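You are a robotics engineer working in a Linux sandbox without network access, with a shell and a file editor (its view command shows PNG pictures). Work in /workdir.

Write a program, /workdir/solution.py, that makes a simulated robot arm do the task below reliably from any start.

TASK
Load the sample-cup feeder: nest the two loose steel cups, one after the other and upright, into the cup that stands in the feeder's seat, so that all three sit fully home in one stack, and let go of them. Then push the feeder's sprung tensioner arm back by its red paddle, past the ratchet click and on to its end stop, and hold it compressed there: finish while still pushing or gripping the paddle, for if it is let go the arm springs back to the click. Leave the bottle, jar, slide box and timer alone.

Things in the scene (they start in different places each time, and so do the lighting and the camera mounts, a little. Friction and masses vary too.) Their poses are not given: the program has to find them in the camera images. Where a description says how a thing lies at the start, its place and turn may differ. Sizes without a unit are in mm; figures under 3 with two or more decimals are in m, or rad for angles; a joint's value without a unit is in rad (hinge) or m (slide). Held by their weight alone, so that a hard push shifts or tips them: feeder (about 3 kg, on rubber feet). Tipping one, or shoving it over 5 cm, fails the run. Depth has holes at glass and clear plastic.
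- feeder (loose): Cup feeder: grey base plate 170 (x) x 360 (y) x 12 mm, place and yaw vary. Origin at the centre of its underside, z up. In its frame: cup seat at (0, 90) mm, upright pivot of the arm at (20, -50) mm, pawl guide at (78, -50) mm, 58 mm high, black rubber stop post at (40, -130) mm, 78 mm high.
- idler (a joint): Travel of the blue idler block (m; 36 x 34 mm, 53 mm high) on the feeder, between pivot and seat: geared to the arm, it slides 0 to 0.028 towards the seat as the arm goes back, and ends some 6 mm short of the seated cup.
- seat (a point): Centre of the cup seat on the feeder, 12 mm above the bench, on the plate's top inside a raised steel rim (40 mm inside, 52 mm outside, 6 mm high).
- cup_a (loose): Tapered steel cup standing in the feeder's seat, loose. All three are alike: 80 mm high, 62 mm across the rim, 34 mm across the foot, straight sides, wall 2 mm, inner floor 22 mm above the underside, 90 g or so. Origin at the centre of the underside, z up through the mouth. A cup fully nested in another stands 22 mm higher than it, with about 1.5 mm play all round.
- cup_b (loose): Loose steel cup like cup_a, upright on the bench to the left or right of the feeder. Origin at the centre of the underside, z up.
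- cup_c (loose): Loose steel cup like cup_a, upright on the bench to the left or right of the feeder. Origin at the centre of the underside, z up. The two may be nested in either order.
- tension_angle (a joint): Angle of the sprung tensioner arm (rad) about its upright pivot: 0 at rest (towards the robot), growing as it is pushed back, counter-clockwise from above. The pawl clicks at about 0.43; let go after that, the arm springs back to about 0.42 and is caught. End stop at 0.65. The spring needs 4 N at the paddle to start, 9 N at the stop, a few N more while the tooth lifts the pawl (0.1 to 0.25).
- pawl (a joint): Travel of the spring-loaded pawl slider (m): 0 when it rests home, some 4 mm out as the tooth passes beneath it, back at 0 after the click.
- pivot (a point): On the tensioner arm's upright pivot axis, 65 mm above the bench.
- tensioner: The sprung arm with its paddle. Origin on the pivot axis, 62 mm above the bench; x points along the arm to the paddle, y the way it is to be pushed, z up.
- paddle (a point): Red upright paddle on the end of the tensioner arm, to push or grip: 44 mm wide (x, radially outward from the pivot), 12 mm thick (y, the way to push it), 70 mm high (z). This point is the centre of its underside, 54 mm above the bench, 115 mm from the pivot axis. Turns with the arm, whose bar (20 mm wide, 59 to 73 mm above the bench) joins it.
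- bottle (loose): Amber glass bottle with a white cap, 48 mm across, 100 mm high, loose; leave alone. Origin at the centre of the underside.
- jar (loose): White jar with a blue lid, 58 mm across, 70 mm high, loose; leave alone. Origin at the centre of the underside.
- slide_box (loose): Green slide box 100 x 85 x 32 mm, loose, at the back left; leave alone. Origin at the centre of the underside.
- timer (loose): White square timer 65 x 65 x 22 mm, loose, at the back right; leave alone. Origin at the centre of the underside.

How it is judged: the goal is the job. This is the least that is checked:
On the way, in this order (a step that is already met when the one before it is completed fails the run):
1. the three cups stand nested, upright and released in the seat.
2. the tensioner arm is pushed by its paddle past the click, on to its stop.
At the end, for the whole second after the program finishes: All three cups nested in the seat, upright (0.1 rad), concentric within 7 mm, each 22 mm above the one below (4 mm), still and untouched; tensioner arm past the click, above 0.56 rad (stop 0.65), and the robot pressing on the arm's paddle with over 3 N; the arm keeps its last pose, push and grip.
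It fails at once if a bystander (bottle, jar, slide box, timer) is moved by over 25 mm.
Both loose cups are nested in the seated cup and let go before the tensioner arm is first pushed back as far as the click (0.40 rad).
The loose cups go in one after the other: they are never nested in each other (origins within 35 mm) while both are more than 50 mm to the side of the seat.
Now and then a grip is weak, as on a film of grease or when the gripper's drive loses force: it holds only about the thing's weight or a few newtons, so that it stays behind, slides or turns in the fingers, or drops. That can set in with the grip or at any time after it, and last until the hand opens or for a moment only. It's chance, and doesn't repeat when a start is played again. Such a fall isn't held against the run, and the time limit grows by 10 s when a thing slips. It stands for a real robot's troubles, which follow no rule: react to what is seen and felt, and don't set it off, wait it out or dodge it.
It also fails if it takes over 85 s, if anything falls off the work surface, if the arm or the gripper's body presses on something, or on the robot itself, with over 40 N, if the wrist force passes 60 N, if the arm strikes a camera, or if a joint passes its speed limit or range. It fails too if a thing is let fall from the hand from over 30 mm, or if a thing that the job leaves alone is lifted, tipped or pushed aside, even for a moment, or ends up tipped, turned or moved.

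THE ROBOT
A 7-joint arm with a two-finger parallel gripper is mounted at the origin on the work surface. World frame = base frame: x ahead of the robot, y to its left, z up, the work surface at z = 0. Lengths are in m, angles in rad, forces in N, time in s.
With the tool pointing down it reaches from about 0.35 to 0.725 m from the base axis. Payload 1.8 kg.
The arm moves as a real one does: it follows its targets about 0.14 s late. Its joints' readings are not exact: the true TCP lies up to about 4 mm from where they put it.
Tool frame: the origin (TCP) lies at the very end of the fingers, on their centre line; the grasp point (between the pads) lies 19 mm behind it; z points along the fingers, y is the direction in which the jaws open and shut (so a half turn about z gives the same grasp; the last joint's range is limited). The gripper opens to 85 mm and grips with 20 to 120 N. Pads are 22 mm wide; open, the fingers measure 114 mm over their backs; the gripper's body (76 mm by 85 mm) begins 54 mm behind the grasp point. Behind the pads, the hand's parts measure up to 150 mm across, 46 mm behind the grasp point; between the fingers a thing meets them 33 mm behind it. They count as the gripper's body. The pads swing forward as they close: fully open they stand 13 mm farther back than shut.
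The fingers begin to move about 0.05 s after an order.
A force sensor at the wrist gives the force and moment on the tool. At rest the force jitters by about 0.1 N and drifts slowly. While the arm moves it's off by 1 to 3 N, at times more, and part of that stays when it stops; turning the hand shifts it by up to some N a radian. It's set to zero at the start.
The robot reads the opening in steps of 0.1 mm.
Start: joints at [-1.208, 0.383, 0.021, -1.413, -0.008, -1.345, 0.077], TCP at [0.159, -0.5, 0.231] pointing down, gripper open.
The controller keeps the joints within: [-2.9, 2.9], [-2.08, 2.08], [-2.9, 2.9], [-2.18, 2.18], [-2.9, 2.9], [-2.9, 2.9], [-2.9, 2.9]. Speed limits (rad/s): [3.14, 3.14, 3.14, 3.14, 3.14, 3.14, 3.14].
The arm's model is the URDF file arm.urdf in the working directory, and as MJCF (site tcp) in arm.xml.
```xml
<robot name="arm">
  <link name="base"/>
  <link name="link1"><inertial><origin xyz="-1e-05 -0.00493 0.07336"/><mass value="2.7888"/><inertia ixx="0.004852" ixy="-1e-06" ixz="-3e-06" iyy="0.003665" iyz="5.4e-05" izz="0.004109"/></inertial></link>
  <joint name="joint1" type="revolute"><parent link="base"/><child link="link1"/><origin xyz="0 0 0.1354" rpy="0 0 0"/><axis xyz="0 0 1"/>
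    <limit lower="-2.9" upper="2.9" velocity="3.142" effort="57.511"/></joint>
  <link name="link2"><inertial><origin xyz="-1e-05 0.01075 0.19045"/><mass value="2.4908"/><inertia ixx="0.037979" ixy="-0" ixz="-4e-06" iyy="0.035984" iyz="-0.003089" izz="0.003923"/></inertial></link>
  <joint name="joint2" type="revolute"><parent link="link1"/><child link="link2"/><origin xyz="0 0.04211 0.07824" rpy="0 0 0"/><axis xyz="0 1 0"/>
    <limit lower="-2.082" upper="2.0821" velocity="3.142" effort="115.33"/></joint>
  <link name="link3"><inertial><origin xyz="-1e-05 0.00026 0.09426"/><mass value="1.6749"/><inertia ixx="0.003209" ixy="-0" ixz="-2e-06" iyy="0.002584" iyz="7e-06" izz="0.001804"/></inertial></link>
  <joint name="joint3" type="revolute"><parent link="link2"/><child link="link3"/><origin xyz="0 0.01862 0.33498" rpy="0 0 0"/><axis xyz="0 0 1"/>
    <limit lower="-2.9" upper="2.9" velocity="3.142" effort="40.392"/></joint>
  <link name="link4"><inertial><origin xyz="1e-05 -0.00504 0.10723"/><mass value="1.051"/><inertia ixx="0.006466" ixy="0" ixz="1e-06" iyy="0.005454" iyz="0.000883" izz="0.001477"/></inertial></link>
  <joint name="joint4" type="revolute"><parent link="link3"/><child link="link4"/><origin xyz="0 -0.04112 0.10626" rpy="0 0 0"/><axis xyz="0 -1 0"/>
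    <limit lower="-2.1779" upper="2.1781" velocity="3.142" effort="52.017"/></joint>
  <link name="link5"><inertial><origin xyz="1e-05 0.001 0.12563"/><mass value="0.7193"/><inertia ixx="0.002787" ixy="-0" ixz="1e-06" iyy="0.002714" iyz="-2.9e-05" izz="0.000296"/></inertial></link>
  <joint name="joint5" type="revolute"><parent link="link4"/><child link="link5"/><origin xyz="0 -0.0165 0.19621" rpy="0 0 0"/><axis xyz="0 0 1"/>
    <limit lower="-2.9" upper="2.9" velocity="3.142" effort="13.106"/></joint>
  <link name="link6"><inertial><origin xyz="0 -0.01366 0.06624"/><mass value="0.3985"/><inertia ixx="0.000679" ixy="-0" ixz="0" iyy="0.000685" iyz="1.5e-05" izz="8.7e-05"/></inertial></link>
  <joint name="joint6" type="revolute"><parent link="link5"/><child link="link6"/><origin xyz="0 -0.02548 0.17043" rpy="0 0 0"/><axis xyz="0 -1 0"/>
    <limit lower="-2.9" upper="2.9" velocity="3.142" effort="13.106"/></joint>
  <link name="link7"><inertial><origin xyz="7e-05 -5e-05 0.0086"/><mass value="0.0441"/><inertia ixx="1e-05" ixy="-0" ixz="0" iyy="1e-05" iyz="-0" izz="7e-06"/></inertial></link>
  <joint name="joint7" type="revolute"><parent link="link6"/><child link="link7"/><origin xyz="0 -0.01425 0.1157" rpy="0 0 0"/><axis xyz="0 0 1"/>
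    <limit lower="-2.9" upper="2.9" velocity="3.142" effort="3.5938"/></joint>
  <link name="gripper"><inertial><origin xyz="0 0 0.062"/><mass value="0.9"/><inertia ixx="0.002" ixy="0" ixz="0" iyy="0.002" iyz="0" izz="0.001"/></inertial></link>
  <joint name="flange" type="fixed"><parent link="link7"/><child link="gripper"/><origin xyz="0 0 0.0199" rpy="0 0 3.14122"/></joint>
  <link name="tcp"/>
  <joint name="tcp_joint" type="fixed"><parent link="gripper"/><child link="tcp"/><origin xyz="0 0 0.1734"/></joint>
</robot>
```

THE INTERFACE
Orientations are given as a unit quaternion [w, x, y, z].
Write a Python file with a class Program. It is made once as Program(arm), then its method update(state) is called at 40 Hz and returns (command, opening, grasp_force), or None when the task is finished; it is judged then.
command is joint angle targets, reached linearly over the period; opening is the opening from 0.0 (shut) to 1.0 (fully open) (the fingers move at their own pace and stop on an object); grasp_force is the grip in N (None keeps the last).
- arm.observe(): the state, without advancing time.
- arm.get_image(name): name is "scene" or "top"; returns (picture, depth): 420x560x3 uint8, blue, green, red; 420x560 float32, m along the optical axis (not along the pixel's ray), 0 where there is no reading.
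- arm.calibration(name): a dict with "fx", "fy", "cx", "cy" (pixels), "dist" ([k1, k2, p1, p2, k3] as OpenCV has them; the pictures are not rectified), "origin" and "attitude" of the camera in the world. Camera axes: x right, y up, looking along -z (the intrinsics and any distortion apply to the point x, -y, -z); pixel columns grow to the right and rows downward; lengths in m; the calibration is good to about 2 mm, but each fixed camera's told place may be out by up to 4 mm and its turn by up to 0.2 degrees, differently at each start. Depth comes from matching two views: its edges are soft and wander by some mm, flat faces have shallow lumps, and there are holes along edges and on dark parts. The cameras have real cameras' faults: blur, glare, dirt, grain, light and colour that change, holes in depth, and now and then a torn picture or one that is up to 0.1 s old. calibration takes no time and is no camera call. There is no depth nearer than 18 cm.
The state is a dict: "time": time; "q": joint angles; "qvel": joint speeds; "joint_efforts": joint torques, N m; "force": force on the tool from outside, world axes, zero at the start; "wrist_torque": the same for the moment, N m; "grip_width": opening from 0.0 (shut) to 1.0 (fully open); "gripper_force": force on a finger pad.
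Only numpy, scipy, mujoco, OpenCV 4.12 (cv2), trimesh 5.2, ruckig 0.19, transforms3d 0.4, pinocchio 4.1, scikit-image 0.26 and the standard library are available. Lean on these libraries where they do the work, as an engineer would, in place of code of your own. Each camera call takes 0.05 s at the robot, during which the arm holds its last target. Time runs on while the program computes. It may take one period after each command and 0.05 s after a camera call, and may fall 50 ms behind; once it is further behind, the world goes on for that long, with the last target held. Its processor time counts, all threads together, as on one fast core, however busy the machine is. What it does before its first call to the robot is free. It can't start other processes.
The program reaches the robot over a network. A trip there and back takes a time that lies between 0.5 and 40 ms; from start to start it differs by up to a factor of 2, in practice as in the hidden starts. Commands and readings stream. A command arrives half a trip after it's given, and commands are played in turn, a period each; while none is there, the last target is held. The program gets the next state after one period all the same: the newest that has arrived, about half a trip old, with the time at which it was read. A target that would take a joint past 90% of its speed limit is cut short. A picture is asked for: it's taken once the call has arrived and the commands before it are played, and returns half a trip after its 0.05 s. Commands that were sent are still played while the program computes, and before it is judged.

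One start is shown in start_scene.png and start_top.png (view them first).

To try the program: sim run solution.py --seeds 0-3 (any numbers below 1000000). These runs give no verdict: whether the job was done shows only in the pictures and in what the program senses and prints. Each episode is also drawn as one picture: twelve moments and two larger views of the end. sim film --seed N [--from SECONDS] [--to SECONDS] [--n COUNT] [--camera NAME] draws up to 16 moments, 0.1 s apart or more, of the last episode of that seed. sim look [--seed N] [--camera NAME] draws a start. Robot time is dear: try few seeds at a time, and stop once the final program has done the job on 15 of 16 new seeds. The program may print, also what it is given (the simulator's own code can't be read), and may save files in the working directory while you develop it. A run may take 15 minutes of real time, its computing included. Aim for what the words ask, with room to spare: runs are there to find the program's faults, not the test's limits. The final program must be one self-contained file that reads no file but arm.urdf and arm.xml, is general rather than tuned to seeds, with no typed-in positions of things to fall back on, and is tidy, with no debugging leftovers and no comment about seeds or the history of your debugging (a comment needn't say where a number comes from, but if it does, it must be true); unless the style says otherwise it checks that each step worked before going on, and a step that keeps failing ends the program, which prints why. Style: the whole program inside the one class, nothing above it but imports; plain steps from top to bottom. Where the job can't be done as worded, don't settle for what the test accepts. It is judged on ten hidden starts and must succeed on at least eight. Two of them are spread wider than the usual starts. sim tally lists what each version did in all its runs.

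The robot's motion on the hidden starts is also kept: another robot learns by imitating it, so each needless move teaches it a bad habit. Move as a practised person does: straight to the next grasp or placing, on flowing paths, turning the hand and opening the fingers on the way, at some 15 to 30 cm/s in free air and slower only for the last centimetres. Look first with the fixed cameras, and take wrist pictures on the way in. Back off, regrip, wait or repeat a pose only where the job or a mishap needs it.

View /workdir/start_scene.png

View /workdir/start_top.png

```bash
cd /workdir; ls -la; cat arm.xml; sim --help; sim run --help; sim look --help; sim film --help; nproc
```

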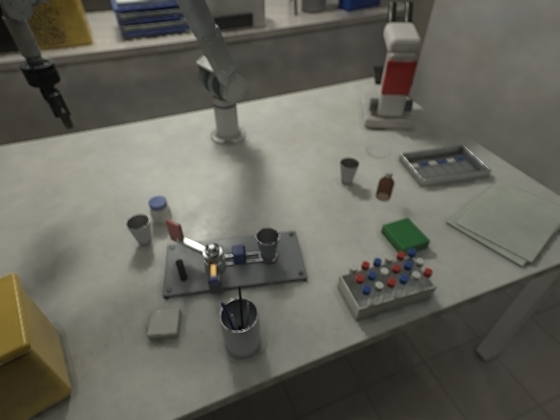

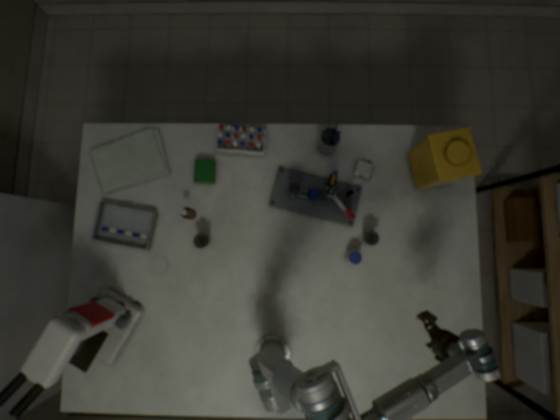

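```text
total 484
drwxr-xr-x  3 agent agent   4096 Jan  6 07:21 .
drwxr-xr-x 23 root  root    4096 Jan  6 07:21 ..
-rw-r--r--  1 agent agent   3451 Jan  1  1970 arm.urdf
-rw-r--r--  1 agent agent   2390 Jan  1  1970 arm.xml
drwxr-xr-x  2 agent agent   4096 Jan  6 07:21 pics
-rw-r--r--  1 agent agent 231654 Jan  1  1970 start_scene.png
-rw-r--r--  1 agent agent 240645 Jan  1  1970 start_top.png
<mujoco model="arm">
  <compiler angle="radian" eulerseq="XYZ"/>
  <worldbody>
    <body name="link1" pos="0 0 0.1354" euler="0 0 0">
      <joint name="joint1" axis="0 0 1" range="-2.9 2.9" armature="0.254"/>
      <inertial pos="-1e-05 -0.00493 0.07336" mass="2.7888" fullinertia="0.004852 0.003665 0.004109 -1e-06 -3e-06 5.4e-05"/>
      <body name="link2" pos="0 0.04211 0.07824" euler="0 0 0">
        <joint name="joint2" axis="0 1 0" range="-2.082 2.0821" armature="0.477"/>
        <inertial pos="-1e-05 0.01075 0.19045" mass="2.4908" fullinertia="0.037979 0.035984 0.003923 -0 -4e-06 -0.003089"/>
        <body name="link3" pos="0 0.01862 0.33498" euler="0 0 0">
          <joint name="joint3" axis="0 0 1" range="-2.9 2.9" armature="0.111"/>
          <inertial pos="-1e-05 0.00026 0.09426" mass="1.6749" fullinertia="0.003209 0.002584 0.001804 -0 -2e-06 7e-06"/>
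          <body name="link4" pos="0 -0.04112 0.10626" euler="0 0 0">
            <joint name="joint4" axis="0 -1 0" range="-2.1779 2.1781" armature="0.12"/>
            <inertial pos="1e-05 -0.00504 0.10723" mass="1.051" fullinertia="0.006466 0.005454 0.001477 0 1e-06 0.000883"/>
            <body name="link5" pos="0 -0.0165 0.19621" euler="0 0 0">
              <joint name="joint5" axis="0 0 1" range="-2.9 2.9" armature="0.0252"/>
              <inertial pos="1e-05 0.001 0.12563" mass="0.7193" fullinertia="0.002787 0.002714 0.000296 -0 1e-06 -2.9e-05"/>
              <body name="link6" pos="0 -0.02548 0.17043" euler="0 0 0">
                <joint name="joint6" axis="0 -1 0" range="-2.9 2.9" armature="0.0246"/>
                <inertial pos="0 -0.01366 0.06624" mass="0.3985" fullinertia="0.000679 0.000685 8.7e-05 -0 0 1.5e-05"/>
                <body name="link7" pos="0 -0.01425 0.1157" euler="0 0 0">
                  <joint name="joint7" axis="0 0 1" range="-2.9 2.9" armature="0.00252"/>
                  <inertial pos="7e-05 -5e-05 0.0086" mass="0.0441" fullinertia="1e-05 1e-05 7e-06 -0 0 -0"/>
                  <body name="gripper" pos="0 0 0.0199" euler="0 0 3.14122">
                    <inertial pos="0 0 0.062" mass="0.9" diaginertia="0.002 0.002 0.001"/>
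                    <site name="tcp" pos="0 0 0.1734"/>
                  </body>
                </body>
              </body>
            </body>
          </body>
        </body>
      </body>
    </body>
  </worldbody>
</mujoco>usage: sim [-h] {run,look,film,tally} ...

positional arguments:
  {run,look,film,tally}

options:
  -h, --help            show this help message and exit
usage: sim run [-h] [--seeds SEEDS] [--film] program

positional arguments:
  program

options:
  -h, --help     show this help message and exit
  --seeds SEEDS
  --film
usage: sim look [-h] [--seed SEED] [--camera CAMERA]

options:
  -h, --help       show this help message and exit
  --seed SEED
  --camera CAMERA
usage: sim film [-h] [--seed SEED] [--from START] [--to STOP] [--n N]
                [--camera CAMERA]

options:
  -h, --help       show this help message and exit
  --seed SEED
  --from START
  --to STOP
  --n N
  --camera CAMERA
4
```

```bash
cd /workdir; mkdir -p data dev; cat > dev/grab.py <<'E'
import numpy as np, pickle, time, os
class Program:
    def __init__(s, arm):
        s.arm=arm
        d={'cal':{n:arm.calibration(n) for n in ('scene','top')},'state':arm.observe(),'im':{'scene':[],'top':[]}}
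        for i in range(6):
            for n in ('scene','top'):
                d['im'][n].append(arm.get_image(n))
        print(d['cal'],d['state'], arm.observe()['time'])
        k=len(os.listdir('/workdir/data'))
        pickle.dump(d,open('/workdir/data/g%03d_%d.pkl'%(k,os.getpid()),'wb'))
    def update(s,st): return None
E
sim run dev/grab.py --seeds 0-3; ls data pics; sim tally
```

```text
seed 0: ran (2.03 s, 0.06 s of it while the program computed)
  peaks (forces smoothed over 0.04 s; joint_speed as a share of its limit): {'wrist_N': 0.1, 'joint_speed': 0.0}
  printed:
    {'scene': {'fx': 361.72499999999997, 'fy': 361.72499999999997, 'cx': 275.3875, 'cy': 216.5, 'dist': array([0.05, 0.  , 0.  , 0.  , 0.  ]), 'origin': array([ 1.23086497, -0.27811788,  0.7807542 ]), 'attitude': array([0.75901405, 0.31295664, 0.21563169, 0.52863863])}, 'top': {'fx': 293.0, 'fy': 293.0, 'cx': 283.25, 'cy': 209.5, 'dist': array([-0.0212,  0.    ,  0.    ,  0.    ,  0.    ]), 'origin': array([ 0.42912991, -0.03988013,  1.19956806]), 'attitude': array([-0.70358855, -0.04481783,  0.04654839,  0.70766359])}} {'time': 0.0, 'q': array([-1.205074  ,  0.38331493,  0.02569653, -1.41726159,  0.00365896,
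           -1.34229707,  0.07396952]), 'qvel': array([-3.26259011e-04, -8.07525876e-04, -4.68291832e-04, -6.40715555e-05,
            6.03032635e-03,  1.37823246e-03,  3.20277075e-04]), 'joint_efforts': array([-1.58176762e-01, -2.23040428e+01, -8.21871690e-01,  7.34019616e+00,
           -3.74591879e-01, -1.24650305e-02,  1.58404477e-02]), 'force': array([0., 0., 0.]), 'wrist_torque': array([-0.00285796, -0.00184863, -0.00429883]), 'gripper_force': 0.0, 'grip_width': 1.0001405152224825} 0.675
seed 1: ran (2.02 s)
  peaks (forces smoothed over 0.04 s; joint_speed as a share of its limit): {'wrist_N': 0.1, 'joint_speed': 0.0}
  printed:
    {'scene': {'fx': 361.72499999999997, 'fy': 361.72499999999997, 'cx': 275.3875, 'cy': 216.5, 'dist': array([0.05, 0.  , 0.  , 0.  , 0.  ]), 'origin': array([ 1.23320162, -0.30237231,  0.74585361]), 'attitude': array([0.76290242, 0.32989019, 0.21777943, 0.51159015])}, 'top': {'fx': 293.0, 'fy': 293.0, 'cx': 283.25, 'cy': 209.5, 'dist': array([-0.0212,  0.    ,  0.    ,  0.    ,  0.    ]), 'origin': array([ 0.41320857, -0.03038123,  1.22286779]), 'attitude': array([-0.69817781, -0.04836071,  0.04860821,  0.7126333 ])}} {'time': 0.0, 'q': array([-1.20505019,  0.38333675,  0.02566332, -1.41728529,  0.00366569,
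           -1.3422341 ,  0.07392246]), 'qvel': array([-0.00017789, -0.00043071,  0.00146752,  0.00081369,  0.00615769,
            0.00060806,  0.00061097]), 'joint_efforts': array([-1.55873410e-01, -2.22869037e+01, -8.13632287e-01,  7.36059837e+00,
           -3.59324562e-01, -5.88240502e-03,  1.55720950e-02]), 'force': array([0., 0., 0.]), 'wrist_torque': array([ 0.00424213, -0.00970579,  0.00287156]), 'gripper_force': 0.0, 'grip_width': 1.0001405152224825} 0.7167
seed 2: ran (1.98 s)
  peaks (forces smoothed over 0.04 s; joint_speed as a share of its limit): {'wrist_N': 0.1, 'joint_speed': 0.0}
  printed:
    {'scene': {'fx': 361.72499999999997, 'fy': 361.72499999999997, 'cx': 275.3875, 'cy': 216.5, 'dist': array([0.05, 0.  , 0.  , 0.  , 0.  ]), 'origin': array([ 1.25021555, -0.27218539,  0.76758523]), 'attitude': array([0.75828423, 0.30838075, 0.2268418 , 0.52768279])}, 'top': {'fx': 293.0, 'fy': 293.0, 'cx': 283.25, 'cy': 209.5, 'dist': array([-0.0212,  0.    ,  0.    ,  0.    ,  0.    ]), 'origin': array([ 0.42272206, -0.01295026,  1.22751236]), 'attitude': array([ 0.71050338,  0.03723329, -0.0559359 , -0.70047826])}} {'time': 0.0, 'q': array([-1.20501814,  0.38333757,  0.02567864, -1.41726381,  0.00363978,
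           -1.342215  ,  0.07393833]), 'qvel': array([ 1.32087850e-03, -2.58838658e-05,  9.80070411e-04, -8.03775904e-04,
            6.03243627e-03,  9.03473336e-05,  2.97324608e-04]), 'joint_efforts': array([-1.58485959e-01, -2.23026355e+01, -8.39248068e-01,  7.34000921e+00,
           -3.69896432e-01, -1.13018224e-02, -2.69822787e-03]), 'force': array([0., 0., 0.]), 'wrist_torque': array([ 0.00106836,  0.00557373, -0.00303566]), 'gripper_force': 0.0, 'grip_width': 1.0001405152224825} 0.6833
seed 3: ran (2.07 s, 0.06 s of it while the program computed)
  peaks (forces smoothed over 0.04 s; joint_speed as a share of its limit): {'wrist_N': 0.1, 'joint_speed': 0.0}
  printed:
    {'scene': {'fx': 361.72499999999997, 'fy': 361.72499999999997, 'cx': 275.3875, 'cy': 216.5, 'dist': array([0.05, 0.  , 0.  , 0.  , 0.  ]), 'origin': array([ 1.24938724, -0.28946484,  0.7696365 ]), 'attitude': array([0.75941758, 0.31358985, 0.22030387, 0.52574951])}, 'top': {'fx': 293.0, 'fy': 293.0, 'cx': 283.25, 'cy': 209.5, 'dist': array([-0.0212,  0.    ,  0.    ,  0.    ,  0.    ]), 'origin': array([ 0.43703599, -0.02907354,  1.2266226 ]), 'attitude': array([ 0.71415066,  0.04010947, -0.03299067, -0.69806281])}} {'time': 0.0, 'q': array([-1.20504123,  0.38333328,  0.02565486, -1.41726651,  0.00369773,
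           -1.34224664,  0.07394584]), 'qvel': array([ 0.00079125,  0.00017437,  0.00017178, -0.00056754,  0.00554086,
           -0.00077947,  0.00016501]), 'joint_efforts': array([-1.41085277e-01, -2.22953165e+01, -8.30299918e-01,  7.32435685e+00,
           -3.70342018e-01, -1.35384302e-03,  1.91491041e-02]), 'force': array([0., 0., 0.]), 'wrist_torque': array([-0.00282332, -0.00392492, -0.00600189]), 'gripper_force': 0.0, 'grip_width': 1.0001405152224825} 0.7167
4 run
data:
g000_952.pkl
g001_950.pkl
g002_948.pkl
g003_949.pkl

pics:
version 1, dev/grab.py: 4 runs, on seeds 0-3; peak wrist force 0 N, highest fall 0 mm, largest shift of a thing to be left alone 0 mm
The program as it stands hasn't run.
```

```bash
cd /workdir; cat > dev/view.py <<'E'
import numpy as np, pickle, glob, cv2, sys
from scipy.spatial.transform import Rotation as Rot
def cloud(cal,dep):
    K=np.array([[cal['fx'],0,cal['cx']],[0,cal['fy'],cal['cy']],[0,0,1]])
    u,v=np.meshgrid(np.arange(560.),np.arange(420.))
    n=cv2.undistortPoints(np.stack([u,v],-1).reshape(-1,1,2),K,cal['dist']).reshape(420,560,2)
    R=Rot.from_quat(cal['attitude'],scalar_first=True).as_matrix()
    ray=np.dstack([n[...,0],-n[...,1],-np.ones((420,560))])@R.T
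    return cal['origin']+ray*dep[...,None]
if __name__=='__main__':
  for i,f in enumerate(sorted(glob.glob('data/g*.pkl'))):
    d=pickle.load(open(f,'rb'))
    rows=[]
    for n,(x0,y0,x1,y1) in (('scene',(90,130,440,340)),('top',(160,130,410,280))):
        im,dep=d['im'][n][0]
        P=cloud(d['cal'][n],dep)
        h=cv2.applyColorMap(np.clip((P[...,2]+.01)/.13*255,0,255).astype(np.uint8),cv2.COLORMAP_TURBO); h[dep==0]=0
        rows.append(np.hstack([cv2.resize(a[y0:y1,x0:x1],(1000,600),interpolation=cv2.INTER_NEAREST if k else cv2.INTER_CUBIC) for k,a in enumerate((im,h))]))
    cv2.imwrite('pics/v%d.png'%i,np.vstack(rows))
E
python dev/view.py
```

View /workdir/pics/v0.png

View /workdir/pics/v1.png

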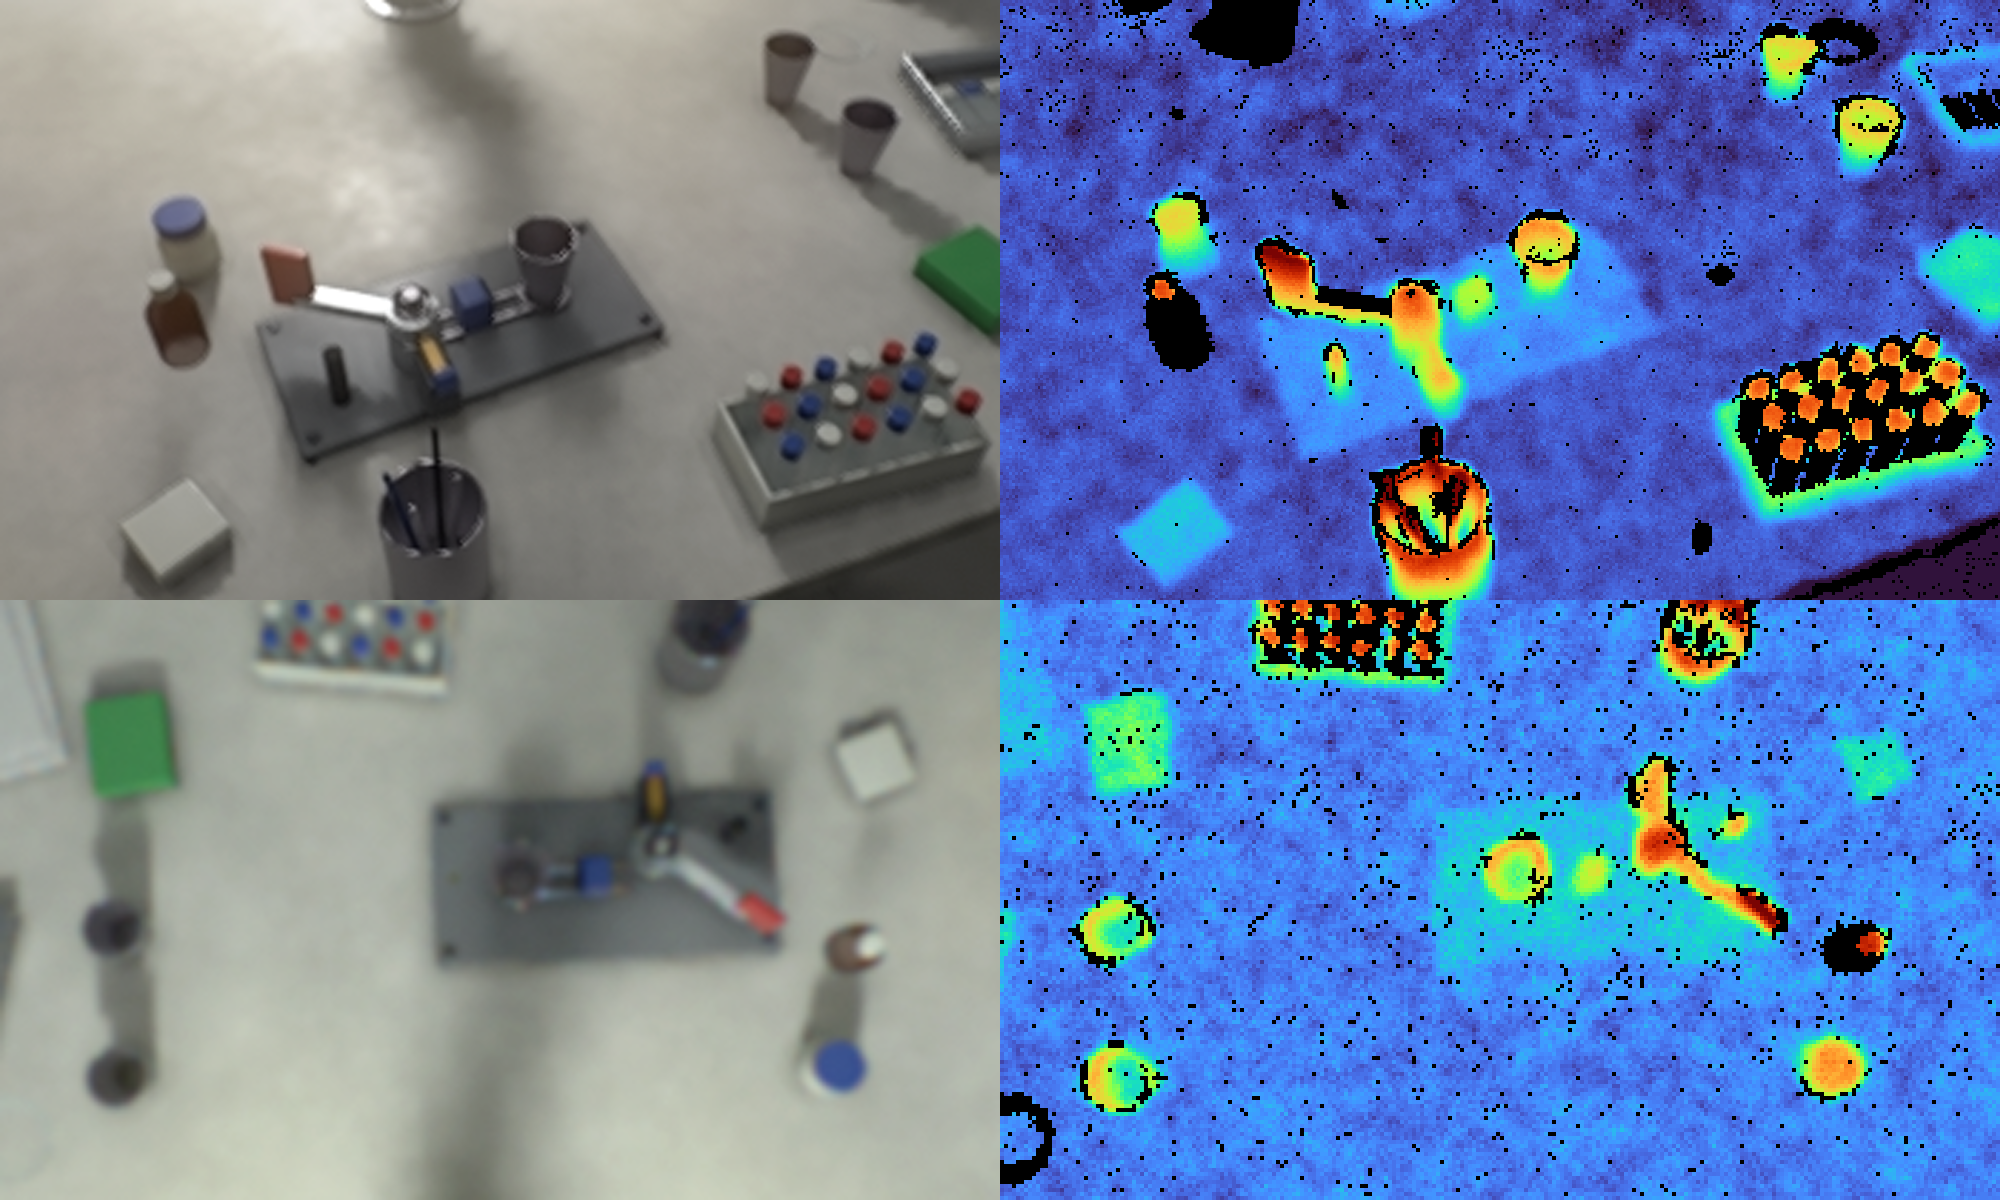

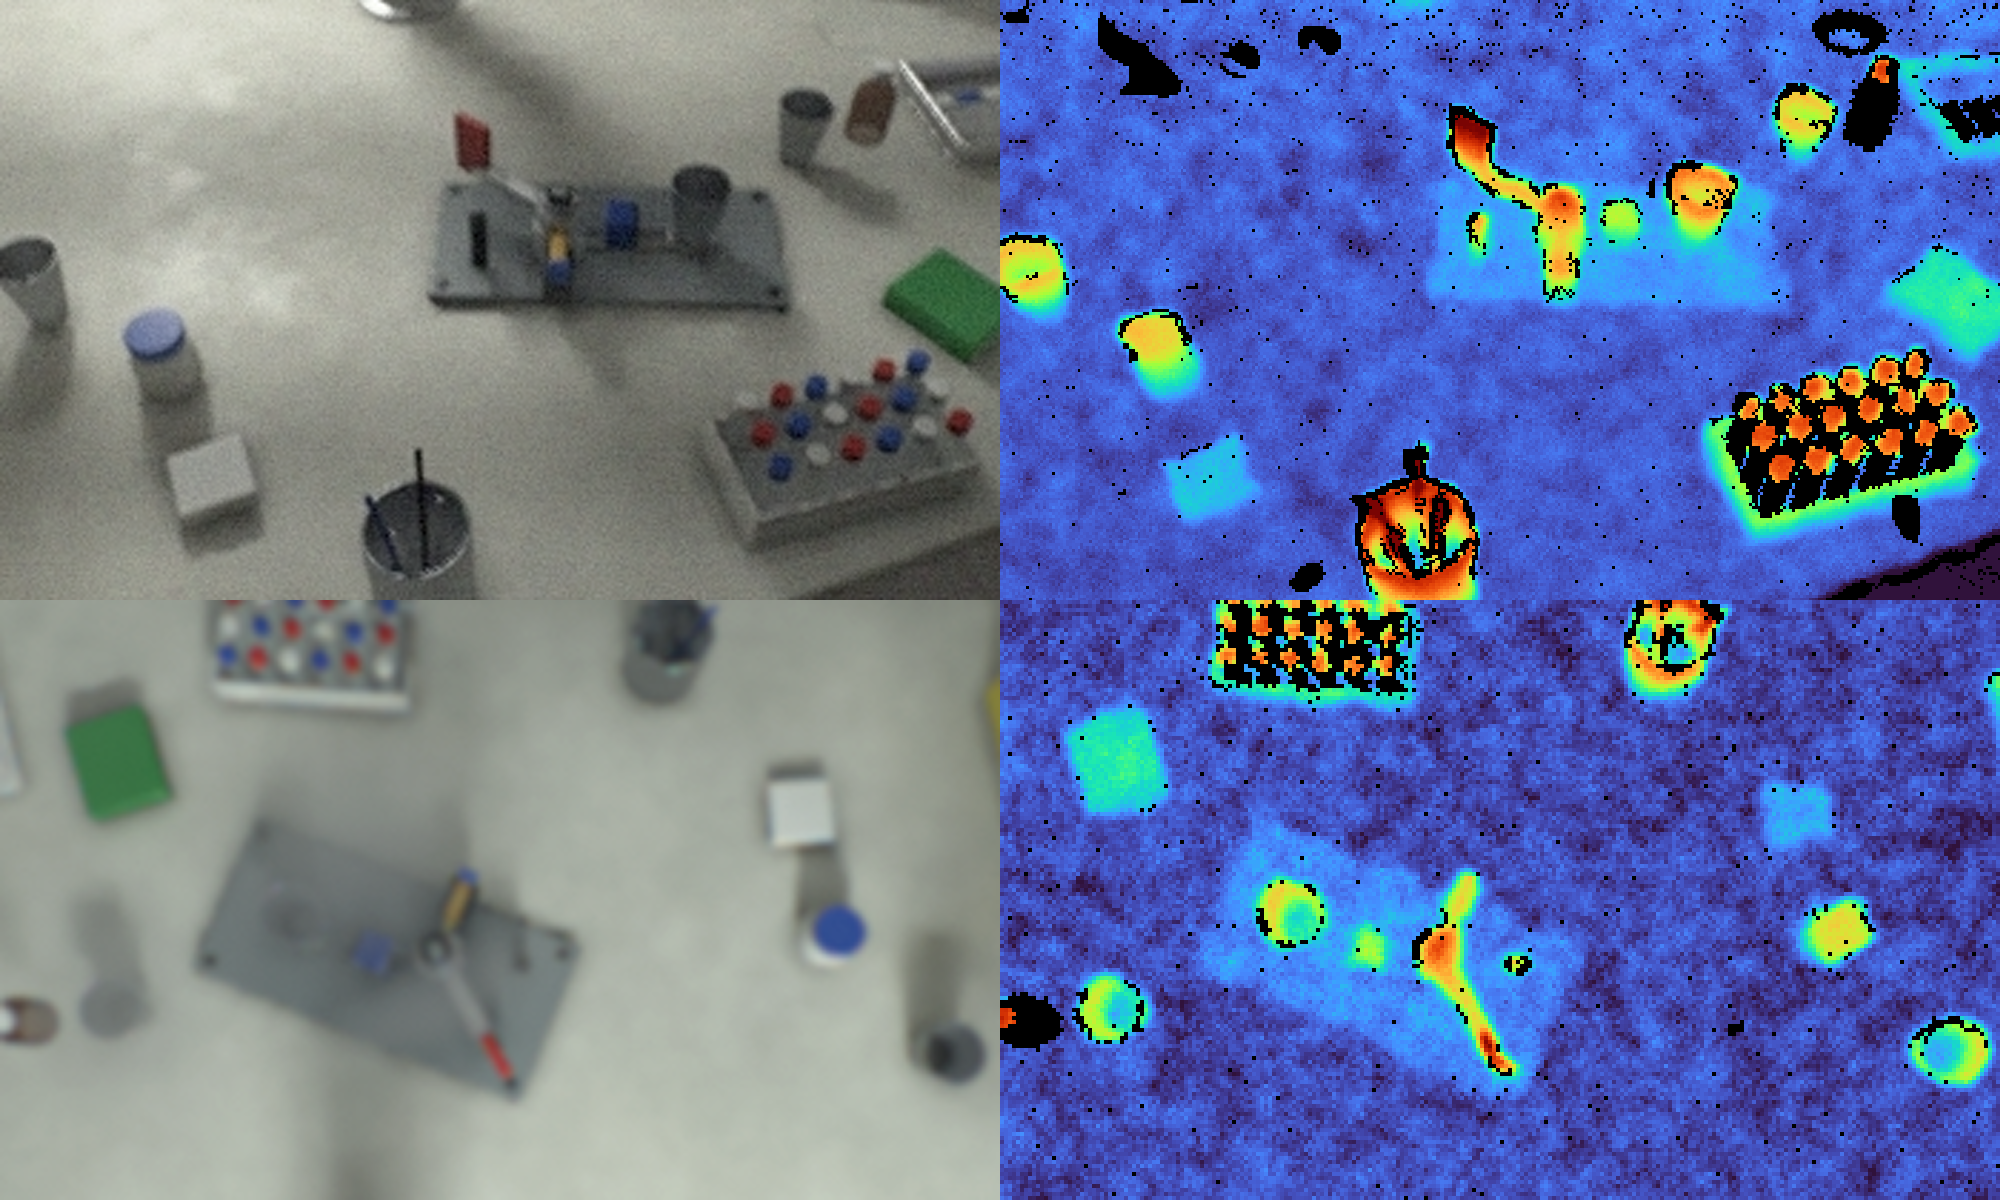

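View /workdir/pics/v2.png

View /workdir/pics/v3.png

```bash
cd /workdir; cat > dev/noise.py <<'E'
import sys; sys.path.insert(0,'dev')
from view import *
rows=[]
for i,f in enumerate(sorted(glob.glob('data/g*.pkl'))):
    d=pickle.load(open(f,'rb'))
    r=[]
    for n in ('scene','top'):
        D=np.array([x[1] for x in d['im'][n]]); D[D==0]=np.nan
        med=np.nanmedian(D,0)
        P=cloud(d['cal'][n],med)
        m=(abs(P[...,2])<.02)&(P[...,0]>.2)&(P[...,0]<.8)&(abs(P[...,1])<.5)
        A=np.c_[P[m][:,:2]-[.5,0],np.ones(m.sum())]; z=P[m][:,2]; k=np.ones(len(z),bool)
        for _ in range(4):
            c=np.linalg.lstsq(A[k],z[k],rcond=None)[0]; e=z-A@c; k=abs(e)<2.5*e[k].std()
        print(i,n,'plane',np.round(c*1000,1),'res',round(e[k].std()*1000,2),'temporal',round(np.nanmean(np.nanstd(D,0)[m])*1000,2),[round(np.nanmean((x-med)[m])*1000,2) for x in D])
        h=cv2.applyColorMap(np.clip(np.nan_to_num(P[...,2]+.015)/.03*255,0,255).astype(np.uint8),cv2.COLORMAP_TURBO)
        r.append(h)
    rows.append(np.vstack(r))
cv2.imwrite('pics/n.png',np.hstack(rows))
E
python dev/noise.py 2>/dev/null
```

View /workdir/pics/n.png

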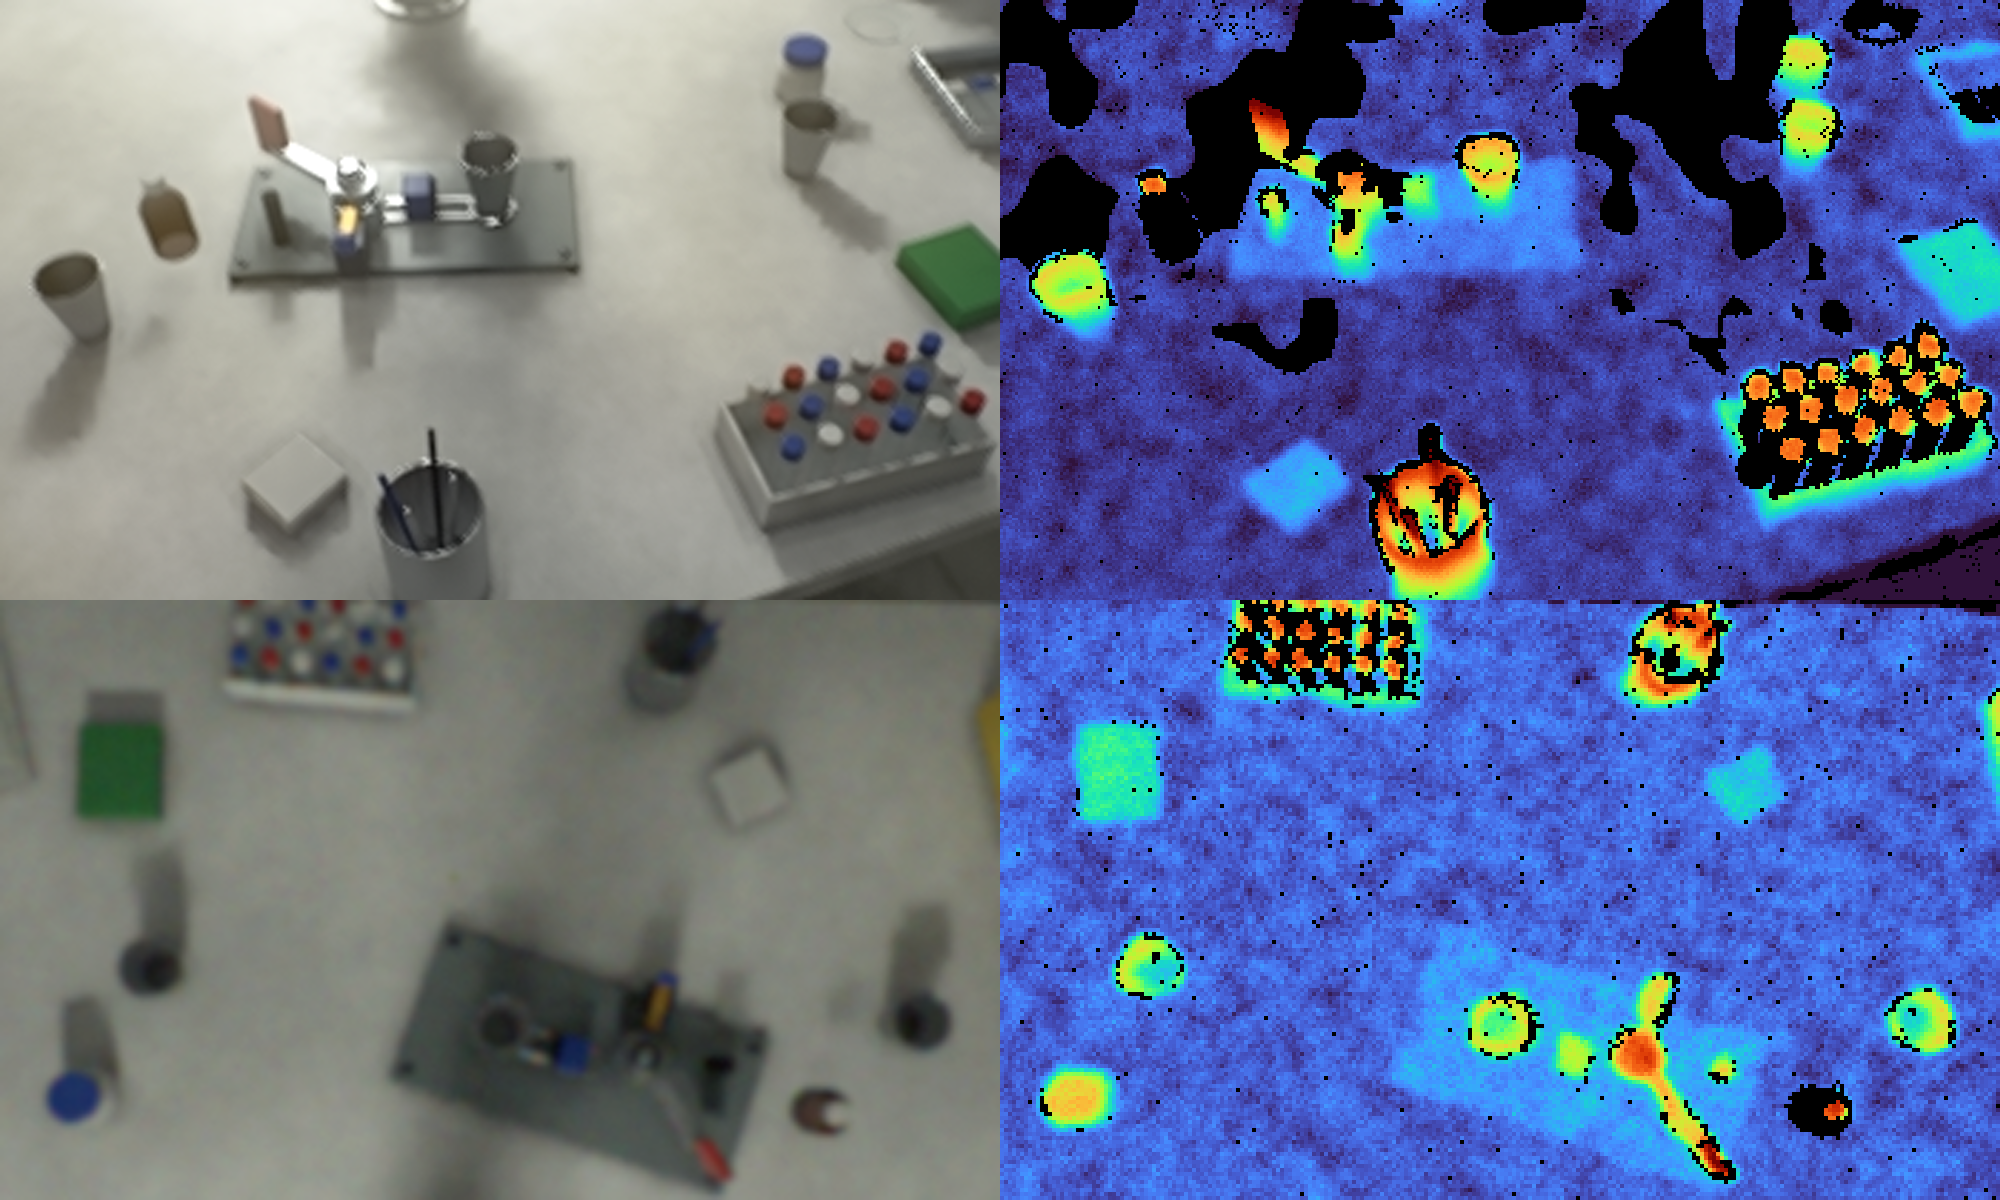

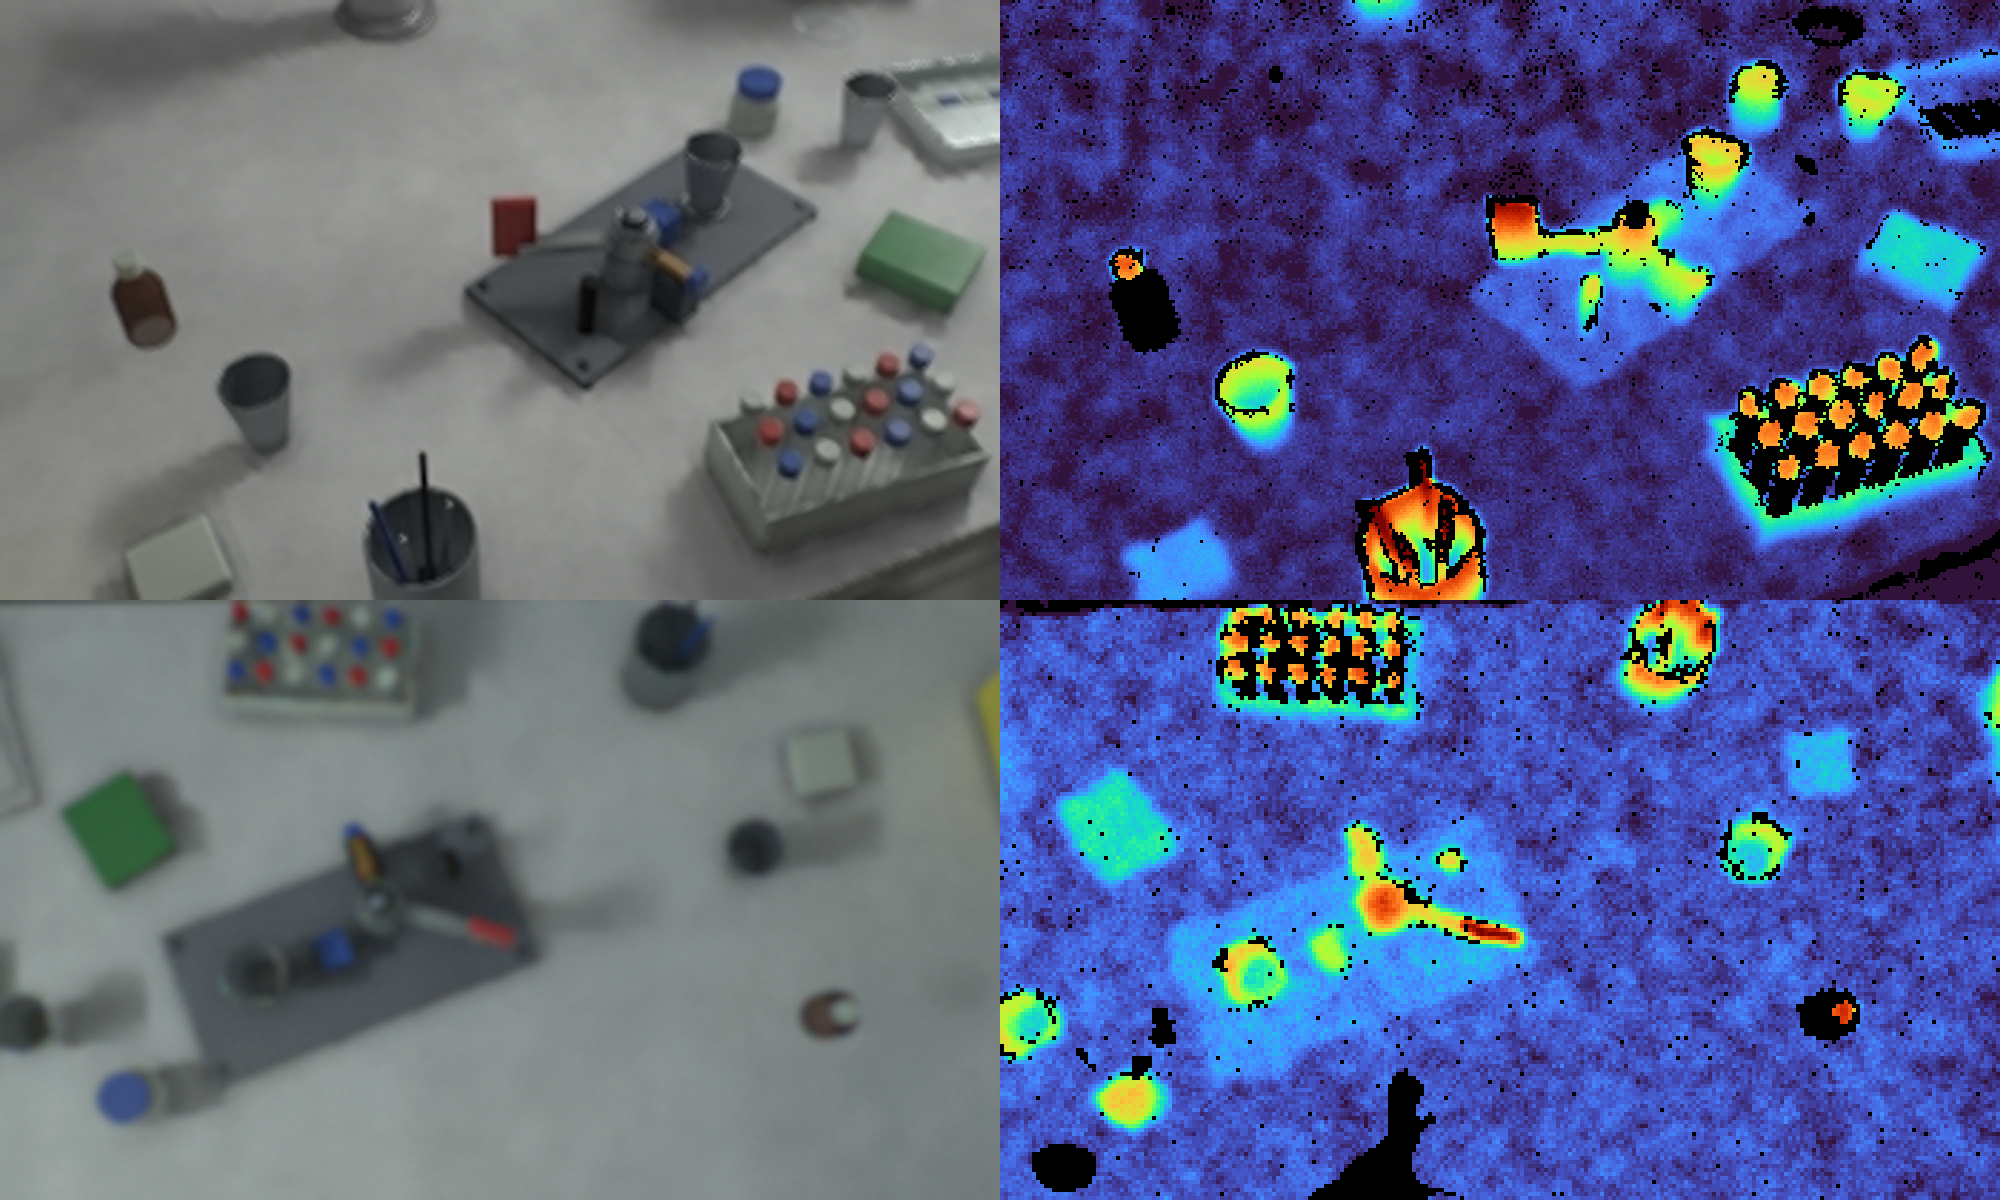

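```text
0 scene plane [ 2.8 -0.8  1.8] res 2.02 temporal 2.71 [np.float32(0.04), np.float32(-0.05), np.float32(-0.01), np.float32(-0.1), np.float32(-0.02), np.float32(0.03)]
0 top plane [ 0.8 -1.9 11.2] res 2.25 temporal 2.91 [np.float32(-0.05), np.float32(0.14), np.float32(0.13), np.float32(-0.08), np.float32(-0.09), np.float32(-0.04)]
1 scene plane [-3.7  3.2  4.5] res 1.86 temporal 2.64 [np.float32(0.0), np.float32(0.03), np.float32(-0.03), np.float32(0.14), np.float32(-0.12), np.float32(-0.11)]
1 top plane [1.  1.9 0.4] res 2.06 temporal 2.88 [np.float32(-0.11), np.float32(0.01), np.float32(-0.0), np.float32(0.19), np.float32(-0.08), np.float32(-0.03)]
2 scene plane [-0.7  3.3 -1.4] res 1.86 temporal 2.67 [np.float32(0.2), np.float32(-0.08), np.float32(0.11), np.float32(0.01), np.float32(-0.15), np.float32(-0.05)]
2 top plane [ 2.1 -0.3  4.9] res 2.13 temporal 2.97 [np.float32(0.01), np.float32(-0.06), np.float32(0.06), np.float32(-0.12), np.float32(0.11), np.float32(-0.01)]
3 scene plane [ 0.5  1.1 -5. ] res 1.86 temporal 2.62 [np.float32(0.04), np.float32(0.01), np.float32(-0.03), np.float32(-0.06), np.float32(-0.09), np.float32(-0.03)]
3 top plane [-0.3  3.   2.2] res 2.28 temporal 2.95 [np.float32(-0.01), np.float32(-0.01), np.float32(-0.08), np.float32(0.07), np.float32(-0.12), np.float32(0.11)]
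```

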